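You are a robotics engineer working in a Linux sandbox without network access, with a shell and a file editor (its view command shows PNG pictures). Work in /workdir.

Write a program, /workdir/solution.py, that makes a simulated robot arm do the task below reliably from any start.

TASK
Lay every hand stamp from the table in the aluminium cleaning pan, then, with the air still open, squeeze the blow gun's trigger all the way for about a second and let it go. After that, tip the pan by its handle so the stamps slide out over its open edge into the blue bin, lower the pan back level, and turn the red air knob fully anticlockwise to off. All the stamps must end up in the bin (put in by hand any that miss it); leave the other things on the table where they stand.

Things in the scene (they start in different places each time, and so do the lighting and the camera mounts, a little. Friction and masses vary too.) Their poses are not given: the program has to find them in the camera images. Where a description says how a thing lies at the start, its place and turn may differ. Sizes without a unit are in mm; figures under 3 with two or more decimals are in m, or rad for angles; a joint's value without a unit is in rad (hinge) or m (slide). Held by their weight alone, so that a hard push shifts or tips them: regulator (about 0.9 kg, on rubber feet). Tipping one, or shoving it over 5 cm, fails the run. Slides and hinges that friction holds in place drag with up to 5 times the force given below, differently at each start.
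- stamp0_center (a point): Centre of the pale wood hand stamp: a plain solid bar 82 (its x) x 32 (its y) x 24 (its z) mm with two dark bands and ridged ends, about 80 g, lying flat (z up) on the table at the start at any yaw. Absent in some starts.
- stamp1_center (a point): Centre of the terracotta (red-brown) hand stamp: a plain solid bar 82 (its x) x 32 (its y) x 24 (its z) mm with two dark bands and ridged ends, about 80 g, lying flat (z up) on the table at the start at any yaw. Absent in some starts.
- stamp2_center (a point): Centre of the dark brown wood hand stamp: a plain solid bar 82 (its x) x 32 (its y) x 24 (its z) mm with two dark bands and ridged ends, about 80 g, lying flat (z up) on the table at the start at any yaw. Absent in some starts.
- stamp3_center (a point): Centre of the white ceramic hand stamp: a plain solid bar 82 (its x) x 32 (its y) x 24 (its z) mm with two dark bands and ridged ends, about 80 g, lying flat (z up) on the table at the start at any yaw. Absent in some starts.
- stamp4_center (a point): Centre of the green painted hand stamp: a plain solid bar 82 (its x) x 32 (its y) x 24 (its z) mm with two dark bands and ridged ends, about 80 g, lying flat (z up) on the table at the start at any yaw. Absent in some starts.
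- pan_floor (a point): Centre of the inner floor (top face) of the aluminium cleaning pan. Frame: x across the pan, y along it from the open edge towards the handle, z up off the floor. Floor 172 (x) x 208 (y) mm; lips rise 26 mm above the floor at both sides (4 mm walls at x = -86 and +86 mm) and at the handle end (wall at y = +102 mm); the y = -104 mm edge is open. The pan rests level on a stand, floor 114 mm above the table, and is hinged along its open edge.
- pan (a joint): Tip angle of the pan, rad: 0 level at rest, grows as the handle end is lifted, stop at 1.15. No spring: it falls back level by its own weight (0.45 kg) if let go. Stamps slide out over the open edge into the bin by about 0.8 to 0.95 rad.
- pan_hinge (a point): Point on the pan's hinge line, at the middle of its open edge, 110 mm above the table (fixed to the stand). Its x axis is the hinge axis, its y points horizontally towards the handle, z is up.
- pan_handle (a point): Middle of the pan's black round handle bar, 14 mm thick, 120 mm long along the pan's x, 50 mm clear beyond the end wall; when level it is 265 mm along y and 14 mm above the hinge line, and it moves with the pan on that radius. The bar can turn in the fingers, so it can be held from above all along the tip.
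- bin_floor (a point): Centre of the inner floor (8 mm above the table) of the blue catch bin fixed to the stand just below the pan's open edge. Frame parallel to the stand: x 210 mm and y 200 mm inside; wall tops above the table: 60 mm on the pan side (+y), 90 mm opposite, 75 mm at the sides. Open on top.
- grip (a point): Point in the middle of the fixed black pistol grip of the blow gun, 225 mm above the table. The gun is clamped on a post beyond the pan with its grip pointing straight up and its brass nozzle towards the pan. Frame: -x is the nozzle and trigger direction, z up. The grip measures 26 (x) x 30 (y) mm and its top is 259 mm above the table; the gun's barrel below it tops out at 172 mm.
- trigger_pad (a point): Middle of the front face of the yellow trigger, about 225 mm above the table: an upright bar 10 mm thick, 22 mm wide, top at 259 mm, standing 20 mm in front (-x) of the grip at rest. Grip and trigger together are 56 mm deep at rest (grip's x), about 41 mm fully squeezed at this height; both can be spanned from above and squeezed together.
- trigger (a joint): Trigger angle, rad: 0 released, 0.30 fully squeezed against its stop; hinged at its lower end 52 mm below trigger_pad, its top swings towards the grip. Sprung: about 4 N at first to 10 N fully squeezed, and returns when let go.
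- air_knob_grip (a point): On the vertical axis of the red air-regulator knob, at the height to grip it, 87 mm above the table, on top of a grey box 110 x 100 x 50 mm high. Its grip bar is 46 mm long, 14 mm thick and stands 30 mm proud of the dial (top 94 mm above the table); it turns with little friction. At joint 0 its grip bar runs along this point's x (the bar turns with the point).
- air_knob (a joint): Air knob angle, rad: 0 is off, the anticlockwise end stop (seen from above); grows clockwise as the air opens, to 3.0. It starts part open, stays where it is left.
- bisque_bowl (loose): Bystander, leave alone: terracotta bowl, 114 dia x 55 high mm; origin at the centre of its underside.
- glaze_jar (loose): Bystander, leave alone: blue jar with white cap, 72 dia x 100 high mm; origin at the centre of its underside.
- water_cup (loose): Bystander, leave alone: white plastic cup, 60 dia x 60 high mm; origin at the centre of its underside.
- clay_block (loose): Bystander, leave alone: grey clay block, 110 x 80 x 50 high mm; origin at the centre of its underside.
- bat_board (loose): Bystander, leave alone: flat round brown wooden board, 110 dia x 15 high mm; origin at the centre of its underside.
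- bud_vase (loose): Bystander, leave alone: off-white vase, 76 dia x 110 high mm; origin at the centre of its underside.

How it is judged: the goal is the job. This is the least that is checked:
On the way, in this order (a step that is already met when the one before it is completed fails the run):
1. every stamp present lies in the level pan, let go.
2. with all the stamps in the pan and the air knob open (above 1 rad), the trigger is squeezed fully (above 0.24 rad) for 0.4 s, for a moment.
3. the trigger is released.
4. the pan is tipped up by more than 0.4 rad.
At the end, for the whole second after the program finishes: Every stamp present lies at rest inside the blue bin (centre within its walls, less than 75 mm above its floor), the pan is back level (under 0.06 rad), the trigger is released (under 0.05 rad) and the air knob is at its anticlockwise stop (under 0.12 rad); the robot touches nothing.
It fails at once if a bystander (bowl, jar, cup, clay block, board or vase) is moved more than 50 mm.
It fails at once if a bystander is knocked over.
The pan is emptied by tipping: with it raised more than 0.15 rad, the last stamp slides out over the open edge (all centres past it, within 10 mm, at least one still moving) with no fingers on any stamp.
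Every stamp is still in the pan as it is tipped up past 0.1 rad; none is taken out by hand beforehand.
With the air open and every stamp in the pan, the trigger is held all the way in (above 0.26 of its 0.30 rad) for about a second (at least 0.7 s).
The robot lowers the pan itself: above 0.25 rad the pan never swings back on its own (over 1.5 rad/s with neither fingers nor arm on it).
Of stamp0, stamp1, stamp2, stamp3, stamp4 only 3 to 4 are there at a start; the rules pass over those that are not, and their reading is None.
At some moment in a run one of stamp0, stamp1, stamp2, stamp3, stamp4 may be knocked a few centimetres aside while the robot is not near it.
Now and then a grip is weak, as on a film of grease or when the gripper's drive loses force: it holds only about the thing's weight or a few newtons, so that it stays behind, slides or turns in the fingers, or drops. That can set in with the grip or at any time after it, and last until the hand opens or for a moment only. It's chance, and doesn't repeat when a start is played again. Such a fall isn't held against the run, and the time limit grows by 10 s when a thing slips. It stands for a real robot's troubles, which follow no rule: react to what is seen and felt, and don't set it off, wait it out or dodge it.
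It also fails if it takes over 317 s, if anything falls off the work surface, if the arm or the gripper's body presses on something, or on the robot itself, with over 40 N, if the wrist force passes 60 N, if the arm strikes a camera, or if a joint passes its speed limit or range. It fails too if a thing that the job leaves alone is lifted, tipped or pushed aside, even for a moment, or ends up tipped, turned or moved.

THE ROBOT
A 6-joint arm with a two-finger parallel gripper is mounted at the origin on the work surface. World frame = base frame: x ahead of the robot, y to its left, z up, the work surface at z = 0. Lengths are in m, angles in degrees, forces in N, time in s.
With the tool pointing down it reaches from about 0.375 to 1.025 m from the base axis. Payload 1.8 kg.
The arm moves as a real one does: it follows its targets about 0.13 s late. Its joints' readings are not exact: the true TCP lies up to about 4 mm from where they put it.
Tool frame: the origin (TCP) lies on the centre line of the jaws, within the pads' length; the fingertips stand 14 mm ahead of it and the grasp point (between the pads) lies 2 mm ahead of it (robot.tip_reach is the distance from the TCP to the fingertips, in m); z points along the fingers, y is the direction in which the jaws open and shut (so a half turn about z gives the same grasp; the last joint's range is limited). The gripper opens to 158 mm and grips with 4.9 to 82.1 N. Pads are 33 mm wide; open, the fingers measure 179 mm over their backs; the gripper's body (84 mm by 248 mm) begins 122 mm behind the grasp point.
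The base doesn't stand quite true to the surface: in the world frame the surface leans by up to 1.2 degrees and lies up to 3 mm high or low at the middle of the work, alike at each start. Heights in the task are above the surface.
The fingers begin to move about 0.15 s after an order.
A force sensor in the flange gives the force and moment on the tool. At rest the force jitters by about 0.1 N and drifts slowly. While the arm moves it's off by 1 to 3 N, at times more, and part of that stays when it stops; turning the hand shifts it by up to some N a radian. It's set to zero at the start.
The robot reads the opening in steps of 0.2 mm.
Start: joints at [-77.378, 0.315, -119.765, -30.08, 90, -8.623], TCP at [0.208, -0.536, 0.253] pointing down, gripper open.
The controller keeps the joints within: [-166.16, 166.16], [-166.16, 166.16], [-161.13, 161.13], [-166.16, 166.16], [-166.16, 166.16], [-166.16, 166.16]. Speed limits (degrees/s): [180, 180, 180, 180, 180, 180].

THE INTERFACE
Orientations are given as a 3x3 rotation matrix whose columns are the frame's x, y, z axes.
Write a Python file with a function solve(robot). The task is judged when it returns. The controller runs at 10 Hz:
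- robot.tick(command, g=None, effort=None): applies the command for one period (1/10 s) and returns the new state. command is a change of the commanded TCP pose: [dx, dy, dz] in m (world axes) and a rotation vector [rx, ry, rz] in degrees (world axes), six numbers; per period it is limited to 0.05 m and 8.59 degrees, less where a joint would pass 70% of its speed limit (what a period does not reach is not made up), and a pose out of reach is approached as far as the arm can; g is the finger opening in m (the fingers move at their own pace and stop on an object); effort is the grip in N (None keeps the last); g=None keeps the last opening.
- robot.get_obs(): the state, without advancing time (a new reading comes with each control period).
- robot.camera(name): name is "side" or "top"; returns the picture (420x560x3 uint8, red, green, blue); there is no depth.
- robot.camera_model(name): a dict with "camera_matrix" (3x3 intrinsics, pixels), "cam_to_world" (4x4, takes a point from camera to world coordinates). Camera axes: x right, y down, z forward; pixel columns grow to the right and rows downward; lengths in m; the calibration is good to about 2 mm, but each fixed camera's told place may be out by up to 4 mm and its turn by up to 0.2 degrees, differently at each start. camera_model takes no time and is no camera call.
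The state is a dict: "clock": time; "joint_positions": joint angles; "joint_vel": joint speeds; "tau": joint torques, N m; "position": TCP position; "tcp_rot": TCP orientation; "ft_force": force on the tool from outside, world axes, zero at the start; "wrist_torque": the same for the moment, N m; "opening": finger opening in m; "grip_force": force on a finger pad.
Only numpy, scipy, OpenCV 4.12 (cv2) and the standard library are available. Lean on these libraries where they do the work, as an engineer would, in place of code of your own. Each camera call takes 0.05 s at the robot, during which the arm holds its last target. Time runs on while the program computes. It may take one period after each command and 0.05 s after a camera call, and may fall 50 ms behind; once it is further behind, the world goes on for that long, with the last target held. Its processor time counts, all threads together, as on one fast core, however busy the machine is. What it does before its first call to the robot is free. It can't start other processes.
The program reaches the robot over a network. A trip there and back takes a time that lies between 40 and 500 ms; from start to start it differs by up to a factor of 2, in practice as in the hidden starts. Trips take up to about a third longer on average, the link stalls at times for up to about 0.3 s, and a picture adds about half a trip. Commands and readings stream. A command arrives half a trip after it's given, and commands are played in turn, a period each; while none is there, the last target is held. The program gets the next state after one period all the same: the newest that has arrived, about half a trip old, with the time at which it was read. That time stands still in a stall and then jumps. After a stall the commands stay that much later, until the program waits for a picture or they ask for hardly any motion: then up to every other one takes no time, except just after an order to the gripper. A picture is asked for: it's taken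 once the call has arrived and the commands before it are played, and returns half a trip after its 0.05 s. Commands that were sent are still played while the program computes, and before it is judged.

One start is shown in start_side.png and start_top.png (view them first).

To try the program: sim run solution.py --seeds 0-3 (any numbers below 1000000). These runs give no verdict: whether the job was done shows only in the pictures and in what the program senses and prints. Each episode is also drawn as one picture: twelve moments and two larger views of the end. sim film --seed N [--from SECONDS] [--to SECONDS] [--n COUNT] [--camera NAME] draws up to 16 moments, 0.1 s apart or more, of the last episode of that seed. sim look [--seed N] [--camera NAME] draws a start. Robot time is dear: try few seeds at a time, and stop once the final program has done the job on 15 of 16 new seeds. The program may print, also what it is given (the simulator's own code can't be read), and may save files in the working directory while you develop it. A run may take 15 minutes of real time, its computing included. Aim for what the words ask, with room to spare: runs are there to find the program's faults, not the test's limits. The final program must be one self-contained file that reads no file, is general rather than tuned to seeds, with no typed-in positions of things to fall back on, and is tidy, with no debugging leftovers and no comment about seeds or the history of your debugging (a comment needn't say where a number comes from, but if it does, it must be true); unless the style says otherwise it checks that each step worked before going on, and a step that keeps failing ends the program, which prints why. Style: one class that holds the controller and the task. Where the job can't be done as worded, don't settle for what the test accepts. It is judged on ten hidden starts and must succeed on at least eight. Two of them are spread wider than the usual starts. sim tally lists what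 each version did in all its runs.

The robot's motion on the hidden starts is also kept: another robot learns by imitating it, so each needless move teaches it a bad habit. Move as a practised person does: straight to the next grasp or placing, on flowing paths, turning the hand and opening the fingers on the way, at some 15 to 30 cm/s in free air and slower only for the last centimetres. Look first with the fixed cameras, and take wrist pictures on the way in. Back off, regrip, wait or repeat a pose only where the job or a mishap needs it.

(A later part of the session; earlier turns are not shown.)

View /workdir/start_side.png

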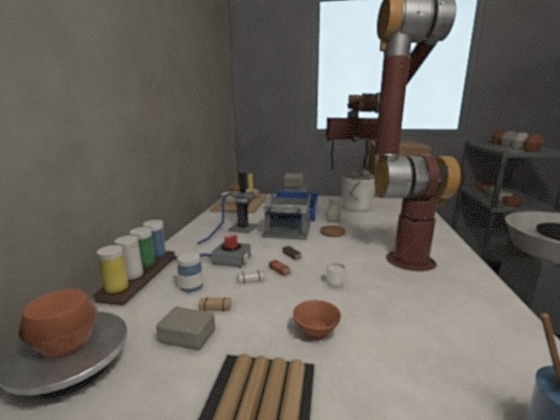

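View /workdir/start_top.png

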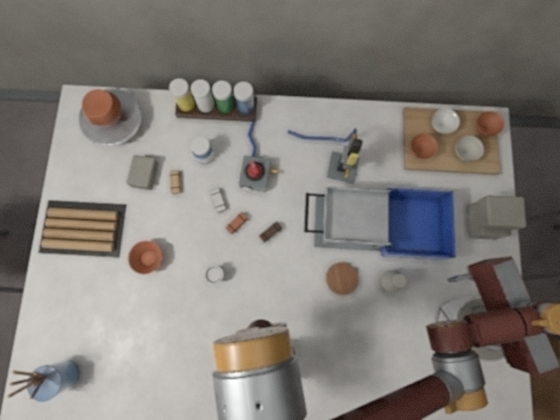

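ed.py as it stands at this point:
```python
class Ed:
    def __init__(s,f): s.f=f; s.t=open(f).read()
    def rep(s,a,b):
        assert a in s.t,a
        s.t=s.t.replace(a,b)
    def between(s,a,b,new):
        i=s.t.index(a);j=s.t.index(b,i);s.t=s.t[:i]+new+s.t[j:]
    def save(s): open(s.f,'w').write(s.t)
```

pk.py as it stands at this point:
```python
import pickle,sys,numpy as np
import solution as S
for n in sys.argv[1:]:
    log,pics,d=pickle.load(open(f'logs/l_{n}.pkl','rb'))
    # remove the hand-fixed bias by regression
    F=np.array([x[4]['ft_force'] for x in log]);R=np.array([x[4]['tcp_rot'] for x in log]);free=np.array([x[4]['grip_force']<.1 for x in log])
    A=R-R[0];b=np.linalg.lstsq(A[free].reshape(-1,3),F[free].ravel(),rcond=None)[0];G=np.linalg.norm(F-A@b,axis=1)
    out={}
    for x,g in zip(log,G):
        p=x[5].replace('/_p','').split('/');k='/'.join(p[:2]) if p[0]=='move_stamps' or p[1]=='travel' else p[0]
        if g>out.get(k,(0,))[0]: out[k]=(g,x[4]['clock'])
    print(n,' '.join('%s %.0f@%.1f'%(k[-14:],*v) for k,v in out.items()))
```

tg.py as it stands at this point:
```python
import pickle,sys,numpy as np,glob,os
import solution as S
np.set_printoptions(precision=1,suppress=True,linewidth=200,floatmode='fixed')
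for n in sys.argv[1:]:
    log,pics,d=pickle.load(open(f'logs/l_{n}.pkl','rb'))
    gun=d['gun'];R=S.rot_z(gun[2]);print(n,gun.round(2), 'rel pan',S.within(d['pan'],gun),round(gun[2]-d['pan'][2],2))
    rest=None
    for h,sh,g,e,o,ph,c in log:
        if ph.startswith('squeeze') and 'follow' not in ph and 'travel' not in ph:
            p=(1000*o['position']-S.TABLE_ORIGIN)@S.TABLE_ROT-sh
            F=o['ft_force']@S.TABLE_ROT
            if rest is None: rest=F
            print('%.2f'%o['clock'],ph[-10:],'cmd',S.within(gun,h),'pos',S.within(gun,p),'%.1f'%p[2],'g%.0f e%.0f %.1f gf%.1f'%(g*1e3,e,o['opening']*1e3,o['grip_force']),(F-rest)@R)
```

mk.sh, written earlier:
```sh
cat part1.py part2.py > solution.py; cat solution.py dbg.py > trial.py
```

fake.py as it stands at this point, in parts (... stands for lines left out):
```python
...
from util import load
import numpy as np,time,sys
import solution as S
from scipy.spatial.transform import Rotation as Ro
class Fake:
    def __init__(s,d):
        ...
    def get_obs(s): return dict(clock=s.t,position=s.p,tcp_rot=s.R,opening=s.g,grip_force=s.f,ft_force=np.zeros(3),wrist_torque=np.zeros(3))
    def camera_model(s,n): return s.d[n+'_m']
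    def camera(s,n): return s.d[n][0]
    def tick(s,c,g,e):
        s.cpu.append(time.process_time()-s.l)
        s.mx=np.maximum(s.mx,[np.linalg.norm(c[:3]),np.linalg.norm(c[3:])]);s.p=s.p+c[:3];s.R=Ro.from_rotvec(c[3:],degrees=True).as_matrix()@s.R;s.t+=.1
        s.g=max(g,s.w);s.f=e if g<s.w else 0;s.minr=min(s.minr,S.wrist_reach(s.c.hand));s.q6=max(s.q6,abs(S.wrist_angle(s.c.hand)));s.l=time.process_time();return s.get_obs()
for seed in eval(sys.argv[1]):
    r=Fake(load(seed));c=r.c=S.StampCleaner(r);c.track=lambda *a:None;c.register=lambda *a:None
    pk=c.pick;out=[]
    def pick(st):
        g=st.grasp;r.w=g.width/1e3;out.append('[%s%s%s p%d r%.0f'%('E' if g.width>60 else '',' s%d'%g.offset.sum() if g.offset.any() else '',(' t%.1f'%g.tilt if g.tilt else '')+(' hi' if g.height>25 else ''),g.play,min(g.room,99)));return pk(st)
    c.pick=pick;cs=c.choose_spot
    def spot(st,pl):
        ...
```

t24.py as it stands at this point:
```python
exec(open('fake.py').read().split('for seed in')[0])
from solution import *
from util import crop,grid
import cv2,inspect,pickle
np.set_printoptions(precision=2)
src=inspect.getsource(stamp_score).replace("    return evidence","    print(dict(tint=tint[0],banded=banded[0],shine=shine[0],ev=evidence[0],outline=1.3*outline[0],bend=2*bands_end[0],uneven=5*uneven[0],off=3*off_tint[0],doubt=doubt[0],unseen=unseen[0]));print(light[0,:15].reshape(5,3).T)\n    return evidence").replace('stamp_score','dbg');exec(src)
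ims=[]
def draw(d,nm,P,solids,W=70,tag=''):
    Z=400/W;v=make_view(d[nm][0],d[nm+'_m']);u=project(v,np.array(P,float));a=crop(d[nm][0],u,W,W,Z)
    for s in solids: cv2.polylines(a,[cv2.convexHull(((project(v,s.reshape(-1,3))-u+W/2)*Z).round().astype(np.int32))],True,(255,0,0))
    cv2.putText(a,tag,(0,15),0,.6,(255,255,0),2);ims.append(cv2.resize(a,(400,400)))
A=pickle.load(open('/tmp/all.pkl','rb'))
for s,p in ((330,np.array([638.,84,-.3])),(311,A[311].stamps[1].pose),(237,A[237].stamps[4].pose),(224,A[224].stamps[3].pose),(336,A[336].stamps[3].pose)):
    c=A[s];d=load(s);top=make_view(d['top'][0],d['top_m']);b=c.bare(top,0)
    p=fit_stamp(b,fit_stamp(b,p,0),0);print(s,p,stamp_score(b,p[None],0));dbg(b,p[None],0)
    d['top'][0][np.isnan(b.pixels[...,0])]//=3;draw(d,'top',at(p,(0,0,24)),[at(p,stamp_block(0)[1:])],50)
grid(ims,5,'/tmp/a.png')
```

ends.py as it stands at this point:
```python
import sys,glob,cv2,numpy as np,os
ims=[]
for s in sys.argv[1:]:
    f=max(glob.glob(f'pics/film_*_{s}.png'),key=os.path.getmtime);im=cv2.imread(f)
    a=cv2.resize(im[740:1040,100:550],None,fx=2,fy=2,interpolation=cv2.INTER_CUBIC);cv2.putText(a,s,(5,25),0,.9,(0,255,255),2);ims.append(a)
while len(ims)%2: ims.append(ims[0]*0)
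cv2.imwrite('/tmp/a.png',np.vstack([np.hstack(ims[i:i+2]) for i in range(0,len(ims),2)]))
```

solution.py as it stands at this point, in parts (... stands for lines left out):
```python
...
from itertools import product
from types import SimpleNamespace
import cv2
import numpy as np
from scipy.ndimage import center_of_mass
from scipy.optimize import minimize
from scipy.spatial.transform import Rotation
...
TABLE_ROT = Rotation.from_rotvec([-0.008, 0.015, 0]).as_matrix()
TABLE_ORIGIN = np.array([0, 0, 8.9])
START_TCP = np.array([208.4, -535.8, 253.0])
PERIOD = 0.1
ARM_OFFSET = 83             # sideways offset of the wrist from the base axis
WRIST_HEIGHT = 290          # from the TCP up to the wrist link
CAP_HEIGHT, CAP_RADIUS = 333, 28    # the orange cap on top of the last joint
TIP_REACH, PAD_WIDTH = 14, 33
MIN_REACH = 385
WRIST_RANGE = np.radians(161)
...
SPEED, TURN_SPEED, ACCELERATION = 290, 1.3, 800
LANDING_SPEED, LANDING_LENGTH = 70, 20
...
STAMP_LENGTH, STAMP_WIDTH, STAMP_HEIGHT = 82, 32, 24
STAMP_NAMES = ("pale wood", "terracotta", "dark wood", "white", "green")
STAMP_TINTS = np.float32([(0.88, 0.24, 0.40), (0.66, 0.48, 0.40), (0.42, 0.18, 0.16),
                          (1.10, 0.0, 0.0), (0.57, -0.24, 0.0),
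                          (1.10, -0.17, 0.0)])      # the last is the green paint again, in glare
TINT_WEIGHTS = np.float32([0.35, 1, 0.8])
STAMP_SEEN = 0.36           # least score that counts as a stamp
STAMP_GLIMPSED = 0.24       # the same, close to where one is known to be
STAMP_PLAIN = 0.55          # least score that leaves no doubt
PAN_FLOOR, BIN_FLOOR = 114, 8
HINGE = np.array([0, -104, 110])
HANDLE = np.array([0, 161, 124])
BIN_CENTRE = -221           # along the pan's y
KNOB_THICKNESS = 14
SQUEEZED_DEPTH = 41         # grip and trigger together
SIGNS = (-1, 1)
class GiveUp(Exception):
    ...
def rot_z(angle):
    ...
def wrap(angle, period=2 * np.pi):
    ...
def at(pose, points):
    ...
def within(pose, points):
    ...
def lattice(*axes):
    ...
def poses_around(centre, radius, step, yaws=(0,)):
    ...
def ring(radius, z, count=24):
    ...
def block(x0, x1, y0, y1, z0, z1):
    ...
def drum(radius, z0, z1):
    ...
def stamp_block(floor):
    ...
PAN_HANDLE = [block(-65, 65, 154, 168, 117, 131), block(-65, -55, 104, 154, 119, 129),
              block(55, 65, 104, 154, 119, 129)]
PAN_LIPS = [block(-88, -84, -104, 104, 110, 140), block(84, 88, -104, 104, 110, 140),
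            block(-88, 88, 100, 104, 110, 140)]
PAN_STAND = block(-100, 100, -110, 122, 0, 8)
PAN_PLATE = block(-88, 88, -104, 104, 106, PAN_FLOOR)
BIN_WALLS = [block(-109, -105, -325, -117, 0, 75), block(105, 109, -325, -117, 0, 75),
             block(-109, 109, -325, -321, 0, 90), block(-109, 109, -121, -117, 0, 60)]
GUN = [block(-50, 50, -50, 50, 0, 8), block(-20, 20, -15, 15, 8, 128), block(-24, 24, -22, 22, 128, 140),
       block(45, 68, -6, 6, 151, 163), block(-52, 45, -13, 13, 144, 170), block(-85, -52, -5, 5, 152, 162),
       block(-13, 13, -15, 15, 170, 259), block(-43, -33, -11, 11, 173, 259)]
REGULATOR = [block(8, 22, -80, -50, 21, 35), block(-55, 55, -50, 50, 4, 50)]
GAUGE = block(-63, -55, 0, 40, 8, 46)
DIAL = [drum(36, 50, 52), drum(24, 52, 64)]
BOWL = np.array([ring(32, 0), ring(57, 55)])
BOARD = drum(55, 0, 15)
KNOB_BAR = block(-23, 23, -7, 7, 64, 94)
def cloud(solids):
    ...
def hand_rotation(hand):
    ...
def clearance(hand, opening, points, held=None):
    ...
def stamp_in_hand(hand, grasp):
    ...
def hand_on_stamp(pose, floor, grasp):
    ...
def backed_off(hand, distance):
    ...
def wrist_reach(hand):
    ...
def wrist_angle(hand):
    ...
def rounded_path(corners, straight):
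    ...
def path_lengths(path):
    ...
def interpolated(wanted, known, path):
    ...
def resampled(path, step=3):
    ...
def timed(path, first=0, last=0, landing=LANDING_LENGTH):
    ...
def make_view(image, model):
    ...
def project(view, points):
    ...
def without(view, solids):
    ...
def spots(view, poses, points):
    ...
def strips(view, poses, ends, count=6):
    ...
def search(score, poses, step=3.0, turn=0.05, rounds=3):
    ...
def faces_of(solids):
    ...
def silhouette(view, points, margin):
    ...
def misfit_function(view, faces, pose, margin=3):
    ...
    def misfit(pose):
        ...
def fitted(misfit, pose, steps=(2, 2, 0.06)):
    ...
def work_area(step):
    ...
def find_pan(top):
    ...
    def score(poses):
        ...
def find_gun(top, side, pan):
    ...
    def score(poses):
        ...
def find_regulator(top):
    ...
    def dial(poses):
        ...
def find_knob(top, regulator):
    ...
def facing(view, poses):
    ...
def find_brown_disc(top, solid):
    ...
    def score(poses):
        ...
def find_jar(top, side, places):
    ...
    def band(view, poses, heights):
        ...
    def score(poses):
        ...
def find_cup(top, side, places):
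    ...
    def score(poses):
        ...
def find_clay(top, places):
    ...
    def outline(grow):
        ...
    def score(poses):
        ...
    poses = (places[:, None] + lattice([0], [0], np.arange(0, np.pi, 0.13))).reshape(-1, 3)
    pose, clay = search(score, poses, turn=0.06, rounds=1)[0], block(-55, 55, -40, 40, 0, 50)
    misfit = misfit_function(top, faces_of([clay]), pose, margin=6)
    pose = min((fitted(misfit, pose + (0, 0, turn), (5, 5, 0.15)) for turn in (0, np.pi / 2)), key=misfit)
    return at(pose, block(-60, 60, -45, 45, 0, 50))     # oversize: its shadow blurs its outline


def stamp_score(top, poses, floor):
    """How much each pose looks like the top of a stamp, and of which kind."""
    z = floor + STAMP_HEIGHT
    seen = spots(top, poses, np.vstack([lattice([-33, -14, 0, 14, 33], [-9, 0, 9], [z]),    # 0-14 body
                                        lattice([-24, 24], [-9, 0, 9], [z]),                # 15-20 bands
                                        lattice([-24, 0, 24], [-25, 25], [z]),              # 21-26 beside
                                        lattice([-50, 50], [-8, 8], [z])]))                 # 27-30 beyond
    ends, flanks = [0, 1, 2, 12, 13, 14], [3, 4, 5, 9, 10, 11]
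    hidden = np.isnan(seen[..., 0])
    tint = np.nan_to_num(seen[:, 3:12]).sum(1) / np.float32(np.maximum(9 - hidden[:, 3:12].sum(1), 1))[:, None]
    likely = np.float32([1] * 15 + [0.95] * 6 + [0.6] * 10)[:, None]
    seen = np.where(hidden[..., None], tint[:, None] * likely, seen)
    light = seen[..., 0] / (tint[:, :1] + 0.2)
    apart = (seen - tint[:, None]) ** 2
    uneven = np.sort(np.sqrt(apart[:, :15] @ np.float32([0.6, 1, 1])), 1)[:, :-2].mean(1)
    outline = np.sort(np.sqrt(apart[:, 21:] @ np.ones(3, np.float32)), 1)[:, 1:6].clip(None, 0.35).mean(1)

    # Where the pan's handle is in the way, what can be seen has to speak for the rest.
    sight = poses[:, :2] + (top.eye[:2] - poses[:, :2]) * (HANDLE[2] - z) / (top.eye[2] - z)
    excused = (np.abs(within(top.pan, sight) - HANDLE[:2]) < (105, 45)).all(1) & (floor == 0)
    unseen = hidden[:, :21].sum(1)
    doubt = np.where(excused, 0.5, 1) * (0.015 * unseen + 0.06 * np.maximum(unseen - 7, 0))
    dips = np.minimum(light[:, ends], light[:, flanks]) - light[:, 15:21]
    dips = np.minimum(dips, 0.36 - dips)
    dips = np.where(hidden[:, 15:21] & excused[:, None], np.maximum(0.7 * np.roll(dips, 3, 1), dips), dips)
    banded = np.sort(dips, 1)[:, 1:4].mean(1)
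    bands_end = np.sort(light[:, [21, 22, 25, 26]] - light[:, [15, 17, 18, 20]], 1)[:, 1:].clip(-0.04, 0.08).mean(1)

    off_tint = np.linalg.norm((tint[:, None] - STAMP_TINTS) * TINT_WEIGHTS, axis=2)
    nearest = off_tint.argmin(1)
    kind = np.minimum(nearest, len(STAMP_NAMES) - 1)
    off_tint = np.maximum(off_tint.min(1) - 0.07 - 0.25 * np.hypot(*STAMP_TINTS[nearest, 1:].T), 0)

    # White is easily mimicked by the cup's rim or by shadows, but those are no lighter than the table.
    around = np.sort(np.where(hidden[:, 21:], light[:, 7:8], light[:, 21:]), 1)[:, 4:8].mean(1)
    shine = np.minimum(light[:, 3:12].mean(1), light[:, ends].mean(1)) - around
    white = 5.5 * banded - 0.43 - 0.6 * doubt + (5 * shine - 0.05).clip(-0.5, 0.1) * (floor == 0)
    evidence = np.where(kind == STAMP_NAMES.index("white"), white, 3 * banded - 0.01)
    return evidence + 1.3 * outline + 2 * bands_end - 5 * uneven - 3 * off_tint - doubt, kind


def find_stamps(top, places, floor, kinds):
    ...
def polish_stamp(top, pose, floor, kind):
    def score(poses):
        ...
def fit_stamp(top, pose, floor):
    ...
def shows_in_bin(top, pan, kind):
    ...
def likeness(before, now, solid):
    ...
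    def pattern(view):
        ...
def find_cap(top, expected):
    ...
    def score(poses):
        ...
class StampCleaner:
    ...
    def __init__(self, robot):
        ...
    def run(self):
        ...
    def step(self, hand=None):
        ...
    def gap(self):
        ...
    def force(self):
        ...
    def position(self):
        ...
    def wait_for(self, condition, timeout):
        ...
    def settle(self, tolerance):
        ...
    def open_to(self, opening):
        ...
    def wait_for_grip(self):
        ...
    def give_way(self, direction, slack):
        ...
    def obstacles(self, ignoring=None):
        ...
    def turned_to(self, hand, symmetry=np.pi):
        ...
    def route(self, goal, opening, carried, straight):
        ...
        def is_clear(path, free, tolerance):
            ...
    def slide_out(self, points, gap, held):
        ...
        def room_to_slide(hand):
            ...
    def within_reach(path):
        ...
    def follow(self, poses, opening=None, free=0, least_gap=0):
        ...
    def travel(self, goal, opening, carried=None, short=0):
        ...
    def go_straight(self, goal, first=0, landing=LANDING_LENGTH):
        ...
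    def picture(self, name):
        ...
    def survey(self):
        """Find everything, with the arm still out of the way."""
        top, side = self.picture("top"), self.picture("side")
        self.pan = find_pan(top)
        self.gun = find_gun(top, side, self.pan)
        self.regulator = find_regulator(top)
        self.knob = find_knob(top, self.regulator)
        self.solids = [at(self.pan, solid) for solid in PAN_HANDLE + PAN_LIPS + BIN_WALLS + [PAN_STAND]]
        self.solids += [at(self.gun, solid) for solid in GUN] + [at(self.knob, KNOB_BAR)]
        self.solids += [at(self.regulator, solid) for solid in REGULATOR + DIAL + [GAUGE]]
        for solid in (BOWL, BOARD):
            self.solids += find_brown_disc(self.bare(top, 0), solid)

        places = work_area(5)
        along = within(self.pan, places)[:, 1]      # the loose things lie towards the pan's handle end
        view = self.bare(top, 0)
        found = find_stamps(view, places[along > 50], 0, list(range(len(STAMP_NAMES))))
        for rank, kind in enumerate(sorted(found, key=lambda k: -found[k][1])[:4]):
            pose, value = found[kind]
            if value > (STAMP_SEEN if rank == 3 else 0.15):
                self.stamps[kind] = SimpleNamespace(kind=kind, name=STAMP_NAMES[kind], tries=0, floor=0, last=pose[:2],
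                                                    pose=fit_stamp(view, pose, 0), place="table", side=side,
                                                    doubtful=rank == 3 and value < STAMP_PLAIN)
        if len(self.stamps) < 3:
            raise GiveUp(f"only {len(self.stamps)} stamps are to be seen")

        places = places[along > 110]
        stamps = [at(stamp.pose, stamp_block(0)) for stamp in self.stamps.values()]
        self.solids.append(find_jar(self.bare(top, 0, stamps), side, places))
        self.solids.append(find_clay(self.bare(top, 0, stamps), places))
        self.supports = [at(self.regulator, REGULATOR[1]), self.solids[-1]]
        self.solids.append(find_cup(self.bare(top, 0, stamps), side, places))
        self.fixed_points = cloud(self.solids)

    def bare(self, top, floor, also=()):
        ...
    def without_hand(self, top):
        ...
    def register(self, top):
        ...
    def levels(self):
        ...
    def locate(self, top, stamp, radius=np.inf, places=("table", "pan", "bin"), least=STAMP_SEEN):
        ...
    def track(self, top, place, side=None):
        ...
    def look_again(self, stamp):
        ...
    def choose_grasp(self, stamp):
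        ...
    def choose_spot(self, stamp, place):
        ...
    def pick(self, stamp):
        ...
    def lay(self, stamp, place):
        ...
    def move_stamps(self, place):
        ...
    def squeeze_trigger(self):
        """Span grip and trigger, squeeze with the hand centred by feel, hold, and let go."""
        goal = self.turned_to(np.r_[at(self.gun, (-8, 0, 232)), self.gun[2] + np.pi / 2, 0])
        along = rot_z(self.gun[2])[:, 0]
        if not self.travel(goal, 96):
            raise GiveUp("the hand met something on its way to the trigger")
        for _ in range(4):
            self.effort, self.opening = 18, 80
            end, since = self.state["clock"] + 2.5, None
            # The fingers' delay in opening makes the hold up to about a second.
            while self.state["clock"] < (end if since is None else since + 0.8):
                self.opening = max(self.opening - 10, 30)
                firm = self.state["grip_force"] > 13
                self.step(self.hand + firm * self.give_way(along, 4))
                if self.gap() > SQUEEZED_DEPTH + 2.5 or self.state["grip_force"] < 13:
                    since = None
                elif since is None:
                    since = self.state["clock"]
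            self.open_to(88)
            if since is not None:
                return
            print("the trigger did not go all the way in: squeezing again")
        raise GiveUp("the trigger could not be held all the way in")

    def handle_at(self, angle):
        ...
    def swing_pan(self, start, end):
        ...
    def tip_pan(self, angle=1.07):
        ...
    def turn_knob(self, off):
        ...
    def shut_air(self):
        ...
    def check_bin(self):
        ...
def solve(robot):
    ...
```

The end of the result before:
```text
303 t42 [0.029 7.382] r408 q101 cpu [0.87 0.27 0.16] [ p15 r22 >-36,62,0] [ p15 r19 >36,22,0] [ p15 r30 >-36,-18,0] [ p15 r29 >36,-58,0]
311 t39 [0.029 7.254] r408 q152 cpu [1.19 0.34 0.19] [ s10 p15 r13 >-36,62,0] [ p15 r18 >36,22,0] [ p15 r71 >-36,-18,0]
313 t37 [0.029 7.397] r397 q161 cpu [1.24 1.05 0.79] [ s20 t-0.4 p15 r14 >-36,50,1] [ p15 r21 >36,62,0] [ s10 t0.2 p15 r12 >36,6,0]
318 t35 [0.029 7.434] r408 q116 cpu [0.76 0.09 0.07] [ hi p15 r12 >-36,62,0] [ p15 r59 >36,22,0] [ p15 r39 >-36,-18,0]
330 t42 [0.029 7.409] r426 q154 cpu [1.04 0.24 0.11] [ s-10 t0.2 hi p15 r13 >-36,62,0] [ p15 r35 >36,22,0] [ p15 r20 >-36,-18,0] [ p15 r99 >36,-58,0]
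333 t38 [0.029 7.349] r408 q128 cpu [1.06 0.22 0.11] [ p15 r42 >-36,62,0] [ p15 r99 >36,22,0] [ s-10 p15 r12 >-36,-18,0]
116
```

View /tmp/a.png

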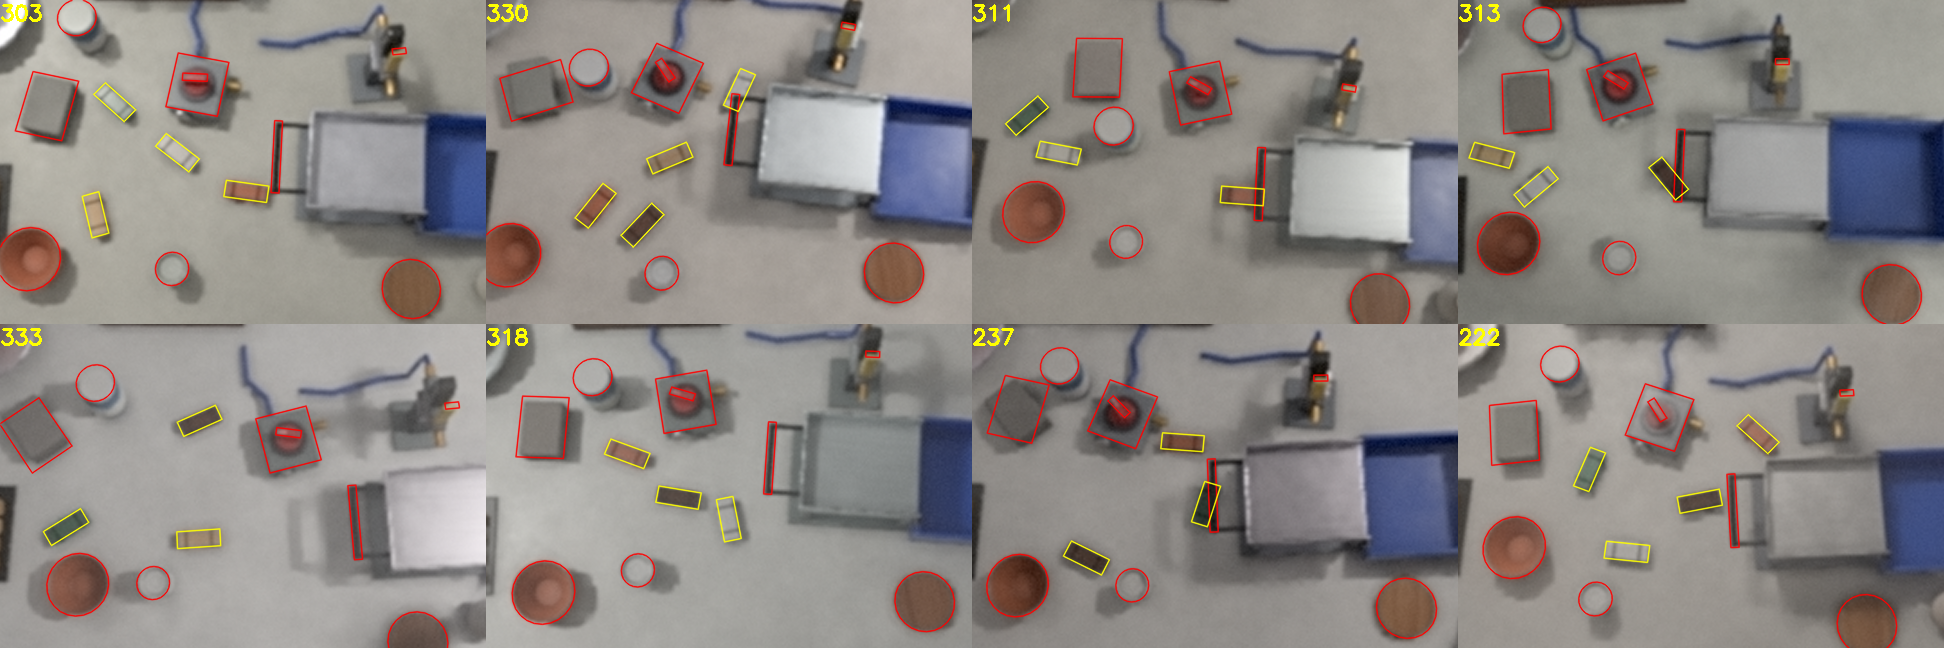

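```bash
cd /workdir && export OPENBLAS_NUM_THREADS=1; cat > t25.py <<'E'
exec(open('fake.py').read().split('for seed in')[0])
from solution import *
import pickle
np.set_printoptions(precision=0)
A=pickle.load(open('/tmp/all.pkl','rb'));o=[]
for s,c in A.items():
    d=load(s);top=c.bare(make_view(d['top'][0],d['top_m']),0);top=without(top,[at(t.pose,stamp_block(0)) for t in c.stamps.values()])
    P=lattice(np.arange(200,560,4),np.arange(450,800,4),[0]);v=spots(top,P,ring(6,35,4))
    W=P[(v[...,2].min(1)>.2)&(v[...,1].min(1)>.08)]
    dm=min(np.linalg.norm(W[:,:2]-t.pose[:2],axis=1).min() for t in c.stamps.values())
    o.append([s,W[:,1].min(),W[:,0].min(),np.percentile(W[:,0],99),dm])
o=np.array(o);print(np.percentile(o,[0,5,50,95,100],axis=0));print(o[np.argsort(o[:,4])][:6])
E
python3 t25.py
```

```text
[[  0. 546. 320. 448.  70.]
 [  6. 546. 324. 452.  96.]
 [222. 554. 328. 456. 197.]
 [333. 562. 332. 460. 301.]
 [339. 566. 336. 464. 342.]]
[[201. 554. 328. 456.  70.]
 [230. 558. 332. 460.  79.]
 [212. 554. 332. 460.  92.]
 [215. 554. 328. 456.  93.]
 [ 28. 550. 324. 452.  93.]
 [314. 554. 328. 452.  95.]]
```

```bash
cd /workdir && export OPENBLAS_NUM_THREADS=1; cat > e.py <<'E'
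from ed import Ed
e=Ed('part1.py')
e.rep("def stamp_score(",'''def find_clutter(top):
    """Points over whatever else is wooden or brown, such as the rack of rolling pins."""
    places = work_area(12)
    seen = spots(top, places, ring(6, 35, 4)).min(1)
    return (places[(seen[:, 1] > 0.08) & (seen[:, 2] > 0.2), None] + ring(18, 35, 4)).reshape(-1, 3)


def stamp_score(''');e.save()
e=Ed('part2.py')
e.rep("self.fixed_points = cloud(self.solids)","self.fixed_points = np.vstack([cloud(self.solids), find_clutter(self.bare(top, 0, stamps))])");e.save()
E
python3 e.py; sh mk.sh; cat > t26.py <<'E'
exec(open('fake.py').read().split('for seed in')[0])
from solution import *
import pickle
A=pickle.load(open('/tmp/all.pkl','rb'));N=[]
for s,c in A.items():
    d=load(s);P=find_clutter(c.bare(make_view(d['top'][0],d['top_m']),0,[at(t.pose,stamp_block(0)) for t in c.stamps.values()]));N.append(len(P))
    m=P[(P[:,1]>-150)&(P[:,1]<515)&(P[:,0]<720)]
    if len(m): print(s,len(m),m.mean(0).round())
print(min(N),max(N))
E
python3 t26.py; for r in '[*range(32)]' '[105,106,107,*range(200,225)]' '[*range(225,240),*range(300,312)]' 'range(312,340)'; do python3 fake.py "$r" pan > "/tmp/f_$RANDOM.txt" & done; wait; cat /tmp/f_*.txt | grep -E "GIVEUP|^(201|230) |r[0-7] >|not one"; rm /tmp/f_*; awk 'length>120' solution.py; grep -n "PP\|import os" solution.py
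```

```text
331 15 [ 269. -138.   35.]
788 1208
230 t47 [0.029 7.407] r408 q154 cpu [1.12 0.39 0.2 ] [ p15 r99 >-36,62,0] [ p15 r16 >36,22,0] [ p15 r17 >-36,-18,0] [ s-10 p15 r12 >36,-70,0]
201 t37 [0.029 7.401] r408 q114 cpu [1.16 0.25 0.12] [ p15 r99 >-36,62,0] [ p15 r46 >36,22,0] [ s10 hi p15 r13 >-36,-30,0]
```

```bash
cd /workdir && sim run trial.py --seeds 313,330 | grep -v drawn | tee /tmp/r; python3 pk.py $(grep -oP 'l_\K\d+' /tmp/r); sim tally | tail -2
```

```text
seed 313: ran (45.37 s, 1.88 s of it while the program computed)
  peaks (forces smoothed over 0.04 s; joint_speed as a share of its limit): {'wrist_N': 40.74, 'joint_speed': 0.46}
  printed:
    /workdir/logs/l_1565741.pkl
    
    t0.2 pick dark wood [467.  152.7   0.6] turn 3.1 off [20  0] h 23 tilt -0.4 play 15 room 14.4; like 0.97; w 32.0
    t9.6 pick white [464.  405.8   2.2] turn 3.1 off [0 0] h 21 tilt 0.0 play 15 room 21.0; like 0.84; w 32.0
    t15.6 pick pale wood [530.3 492.5   1.3] turn 0.0 off [10  0] h 22 tilt 0.2 play 15 room 12.1; like 0.95; w 32.0done
    shifts [[4.3, -4.6], [1.2, -3.1], [0.7, -7.5], [3.3, -8.7]]
seed 330: ran (51.16 s, 1.4 s of it while the program computed)
  peaks (forces smoothed over 0.04 s; joint_speed as a share of its limit): {'wrist_N': 20.28, 'joint_speed': 0.56}
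  printed:
    /workdir/logs/l_1574300.pkl
    
    t0.3 pick white [640.4  78.7   2.8] turn 3.1 off [-10   0] h 27 tilt 0.2 play 15 room 12.8; like 0.91; w 32.0
    t8.5 pick pale wood [496.8 202.8   2. ] turn 3.1 off [0 0] h 21 tilt 0.0 play 15 room 35.2; like 0.96; w 32.3
    t14.4 pick dark wood [365.9 242.7   2.5] turn 3.1 off [0 0] h 21 tilt 0.0 play 15 room 20.3; like 0.92; w 32.0
    t20.7 pick terracotta [397.3 333.8   2.6] turn 3.1 off [0 0] h 21 tilt 0.0 play 15 room inf; like 0.97; w 32.0done
    shifts [[-0.7, -3.0], [2.0, -2.4], [0.3, -3.7], [-0.4, -3.3], [-1.5, -4.5]]
2 run
1565741 ve_stamps/pick 5@4.9 ove_stamps/lay 10@8.9 trigger/travel 4@23.3 queeze_trigger 40@26.0 tip_pan/travel 3@27.6 tip_pan 16@30.6 hut_air/travel 4@36.5 shut_air 11@42.1
1574300 ve_stamps/pick 4@1.6 ove_stamps/lay 7@27.6 trigger/travel 3@28.7 queeze_trigger 11@30.7 tip_pan/travel 3@34.3 tip_pan 20@37.4 hut_air/travel 2@42.3 shut_air 13@45.7
version 15, trial.py: 2 runs, on seeds 313,330; peak wrist force 41 N, highest fall 60 mm, largest shift of a thing to be left alone 0 mm
The program as it stands hasn't run.
```

```bash
cd /workdir && python3 tg.py 1565741 | cut -c1-110 | head -24; python3 - <<'E'
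import pickle,numpy as np,cv2,util,solution as S
log,pics,d=pickle.load(open('logs/l_1565741.pkl','rb'));ims=[]
for p in [p for p in pics if p[0]=='top' and ('lay' in p[4] or 'pick' in p[4])]:
    v=S.make_view(p[1],d['models']['top']);o=p[2];cap=(1000*o['position']-S.TABLE_ORIGIN)@S.TABLE_ROT-S.CAP_HEIGHT*o['tcp_rot'][:,2]@S.TABLE_ROT
    s=S.find_cap(v,cap);print(p[4],p[3].round(1),cap.round(),None if s is None else (cap[:2]-s).round(1),o['joint_vel'].round(1))
E
```

```text
1565741 [641.7 -63.9  -0.1] rel pan [186.1 -11.1] 0.02
25.41 igger/step cmd [-8.0 -0.0] pos [-7.9 -2.0] 236.6 g70 e18 96.1 gf0.0 [0.0 0.0 0.0]
25.51 igger/step cmd [-8.0 -0.0] pos [-8.6 -0.8] 231.9 g60 e18 96.1 gf0.0 [ 0.2  0.1 -0.3]
25.61 igger/step cmd [-8.0 -0.0] pos [-7.9 -0.3] 232.0 g50 e18 81.7 gf0.0 [1.0 0.2 0.6]
25.71 igger/step cmd [-8.0 -0.0] pos [-8.4 -0.4] 232.1 g40 e18 63.8 gf3.9 [-6.7  1.2  5.7]
25.80 igger/step cmd [-8.0 -0.0] pos [-8.8 -0.4] 231.7 g30 e18 53.3 gf4.9 [-8.7  0.8  5.8]
25.91 igger/step cmd [-8.0 -0.0] pos [-10.6  -0.5] 230.9 g30 e18 42.8 gf14.0 [-24.9   2.6  16.4]
26.01 igger/step cmd [-8.9  0.0] pos [-11.3  -0.5] 230.7 g30 e18 40.9 gf20.7 [-32.0   3.8  24.9]
26.11 igger/step cmd [-9.9  0.0] pos [-11.3  -0.5] 230.7 g30 e18 40.9 gf20.8 [-31.3   3.8  25.5]
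26.20 igger/step cmd [-10.9   0.0] pos [-11.3  -0.5] 230.7 g30 e18 40.9 gf21.0 [-29.7   3.5  27.2]
26.30 igger/step cmd [-11.9   0.0] pos [-11.4  -0.4] 230.7 g30 e18 40.9 gf21.2 [-24.3   2.8  24.5]
26.41 igger/step cmd [-12.7  -0.0] pos [-11.5  -0.5] 230.8 g30 e18 40.9 gf21.4 [-14.3   1.7  18.2]
26.51 igger/step cmd [-13.1   0.0] pos [-11.6  -0.4] 230.8 g30 e18 41.1 gf21.1 [-8.0  0.7 13.4]
26.60 igger/step cmd [-13.3   0.0] pos [-11.6  -0.4] 230.9 g30 e18 41.1 gf21.0 [-4.6  0.1 10.7]
26.71 igger/step cmd [-13.4   0.0] pos [-11.6  -0.4] 230.9 g30 e18 41.1 gf21.2 [-1.3 -0.6  8.8]
26.79 t_for/step cmd [-13.4   0.0] pos [-11.6  -0.4] 230.9 g88 e18 41.1 gf21.1 [-1.4 -0.5  9.4]
26.90 t_for/step cmd [-13.4   0.0] pos [-11.6  -0.4] 230.9 g88 e18 41.1 gf21.1 [-0.8 -0.9  8.1]
27.01 t_for/step cmd [-13.4   0.0] pos [-11.8  -0.3] 231.4 g88 e18 55.4 gf3.7 [-5.7 -0.8  9.4]
27.11 t_for/step cmd [-13.4   0.0] pos [-13.2   0.9] 228.6 g88 e18 80.8 gf0.0 [ 0.1  0.2 -1.1]
27.20 t_for/step cmd [-13.4   0.0] pos [-13.1   0.9] 229.1 g88 e18 87.0 gf0.0 [ 0.2 -0.3  0.3]
move_stamps/_p/pick/picture [497.8 175.9  67.   -2.5  -0.4] [601. 258. 375.] [ 4.3 -4.6] [-1.   0.2 -0.4 -4.1 -0.1 -0.7]
move_stamps/lay/picture [426.2  33.4 138.1  -1.6  -0.4] [440. 159. 444.] [ 0.8 -3. ] [-0.7  0.1  0.1 -1.4  1.2 -0.2]
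move_stamps/_p/pick/picture [464.  405.8  21.   -0.9   0. ] [467. 402. 354.] [ 1.1 -6. ] [ 0.   0.1  0.1 -0.4 -0.1  0. ]
move_stamps/lay/picture [497.4  20.1 136.   -0.1   0. ] [500.  16. 469.] [ 0.3 -7.1] [-0.3  0.  -0.3 -0.4 -0.4 -0.1]
move_stamps/_p/pick/picture [533.2 502.   22.3   1.3   0.2] [553. 562. 349.] [ 3.2 -2.6] [-0.6  0.   0.  -0.5  0.   0. ]
move_stamps/lay/picture [503.3 -36.5 137.3  -0.1   0.2] [572. -46. 464.] [ 3.3 -8.7] [-0.1 -0.  -0.3 -0.2 -0.  -0. ]
```

```bash
cd /workdir && cat > e.py <<'E'
from ed import Ed
e=Ed('part2.py')
e.rep("self.effort, self.opening = 18, 80","self.effort, self.opening = 13, 80")
e.between('                firm = self.state["grip_force"] > 13','                    since = None','''                firm = self.state["grip_force"] > 10
                if firm and not self.give_way(along, 12).any():
                    self.effort = 18
                self.step(self.hand + firm * self.give_way(along, 3))
                if self.gap() > SQUEEZED_DEPTH + 2.5 or self.state["grip_force"] < 10:
''');e.save()
E
python3 e.py; sh mk.sh; sed -n '/def squeeze_trigger/,/def handle_at/p' solution.py;  sim run solution.py --seeds 400-403 | grep -v drawn; python3 ends.py 400 401 402 403
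```

View /tmp/a.png

```text
    def squeeze_trigger(self):
        """Span grip and trigger, squeeze with the hand centred by feel, hold, and let go."""
        goal = self.turned_to(np.r_[at(self.gun, (-8, 0, 232)), self.gun[2] + np.pi / 2, 0])
        along = rot_z(self.gun[2])[:, 0]
        if not self.travel(goal, 96):
            raise GiveUp("the hand met something on its way to the trigger")
        for _ in range(4):
            self.effort, self.opening = 13, 80
            end, since = self.state["clock"] + 2.5, None
            # The fingers' delay in opening makes the hold up to about a second.
            while self.state["clock"] < (end if since is None else since + 0.8):
                self.opening = max(self.opening - 10, 30)
                firm = self.state["grip_force"] > 10
                if firm and not self.give_way(along, 12).any():
                    self.effort = 18
                self.step(self.hand + firm * self.give_way(along, 3))
                if self.gap() > SQUEEZED_DEPTH + 2.5 or self.state["grip_force"] < 10:
                    since = None
                elif since is None:
                    since = self.state["clock"]
            self.open_to(88)
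            if since is not None:
                return
            print("the trigger did not go all the way in: squeezing again")
        raise GiveUp("the trigger could not be held all the way in")

    def handle_at(self, angle):
seed 400: ran (45.31 s, 0.75 s of it while the program computed)
  peaks (forces smoothed over 0.04 s; joint_speed as a share of its limit): {'wrist_N': 14.94, 'joint_speed': 0.47}
  printed:
    done
seed 401: ran (53.06 s, 1.43 s of it while the program computed)
  peaks (forces smoothed over 0.04 s; joint_speed as a share of its limit): {'wrist_N': 19.35, 'joint_speed': 0.52}
  printed:
    done
seed 402: ran (44.03 s, 0.83 s of it while the program computed)
  peaks (forces smoothed over 0.04 s; joint_speed as a share of its limit): {'wrist_N': 14.8, 'joint_speed': 0.48}
  printed:
    done
seed 403: ran (46.33 s, 0.78 s of it while the program computed)
  peaks (forces smoothed over 0.04 s; joint_speed as a share of its limit): {'wrist_N': 19.8, 'joint_speed': 0.56}
  printed:
    done
4 run
```

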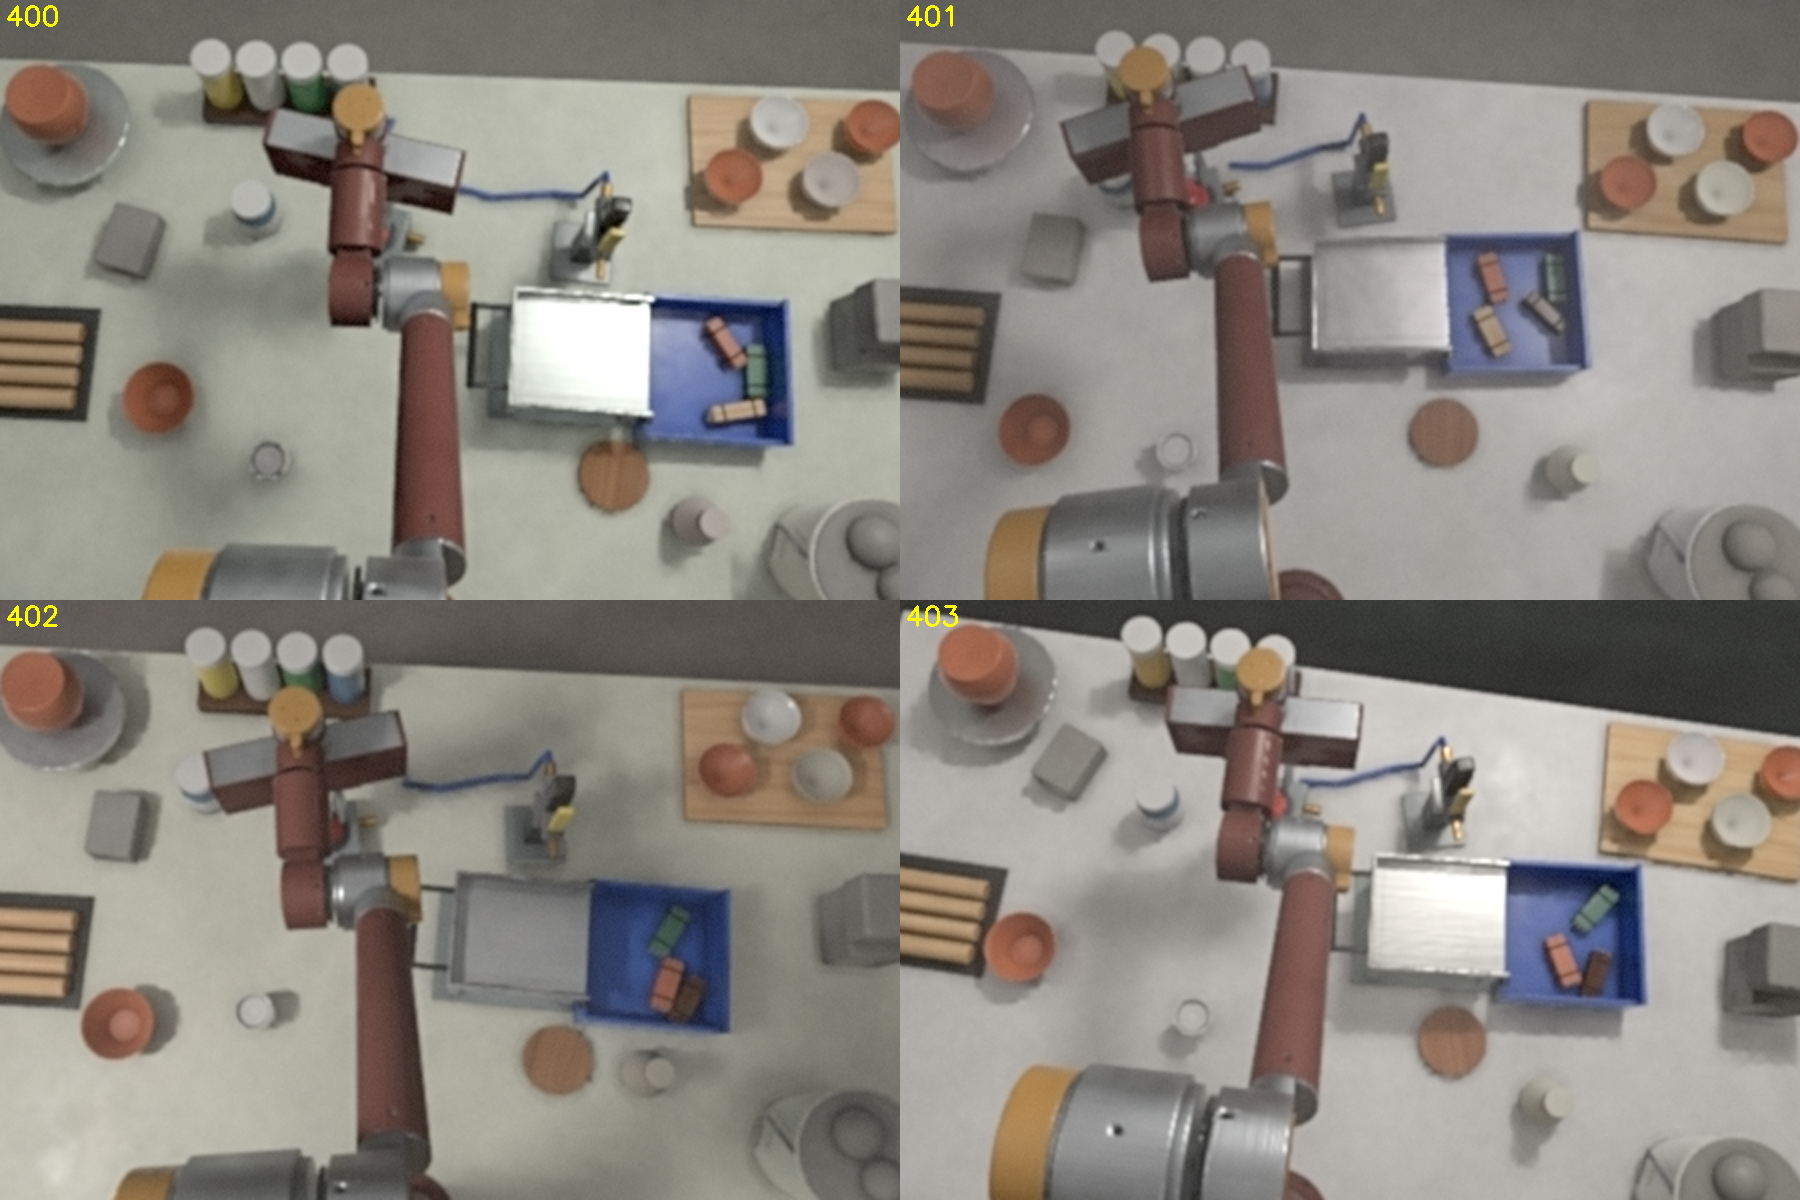

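```bash
cd /workdir && cat > ends.py <<'E'
import sys,glob,cv2,numpy as np,os
ims=[]
for s in sys.argv[1:]:
    f=max(glob.glob(f'pics/film_*_{s}.png'),key=os.path.getmtime);im=cv2.imread(f)
    a=np.hstack([cv2.resize(im[770:1010,110:510],(560,336),interpolation=cv2.INTER_CUBIC),cv2.resize(im[865:1065,750:1000],(420,336),interpolation=cv2.INTER_CUBIC)]);cv2.putText(a,s,(5,25),0,.9,(0,255,255),2);ims.append(a)
while len(ims)%2: ims.append(ims[0]*0)
cv2.imwrite('/tmp/a.png',np.vstack([np.hstack(ims[i:i+2]) for i in range(0,len(ims),2)]))
E
sim run solution.py --seeds 404-407 | grep -v drawn; python3 ends.py $(seq 400 407)
```

View /tmp/a.png

```text
seed 404: ran (43.77 s, 1.01 s of it while the program computed)
  peaks (forces smoothed over 0.04 s; joint_speed as a share of its limit): {'wrist_N': 23.43, 'joint_speed': 0.48}
  printed:
    done
seed 405: ran (52.93 s, 1.18 s of it while the program computed)
  peaks (forces smoothed over 0.04 s; joint_speed as a share of its limit): {'wrist_N': 36.63, 'joint_speed': 0.57}
  printed:
    done
seed 406: ran (48.59 s, 0.9 s of it while the program computed)
  peaks (forces smoothed over 0.04 s; joint_speed as a share of its limit): {'wrist_N': 23.08, 'joint_speed': 0.7}
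  printed:
    done
seed 407: ran (50.85 s, 1.18 s of it while the program computed)
  peaks (forces smoothed over 0.04 s; joint_speed as a share of its limit): {'wrist_N': 21.95, 'joint_speed': 0.56}
  printed:
    done
4 run
```

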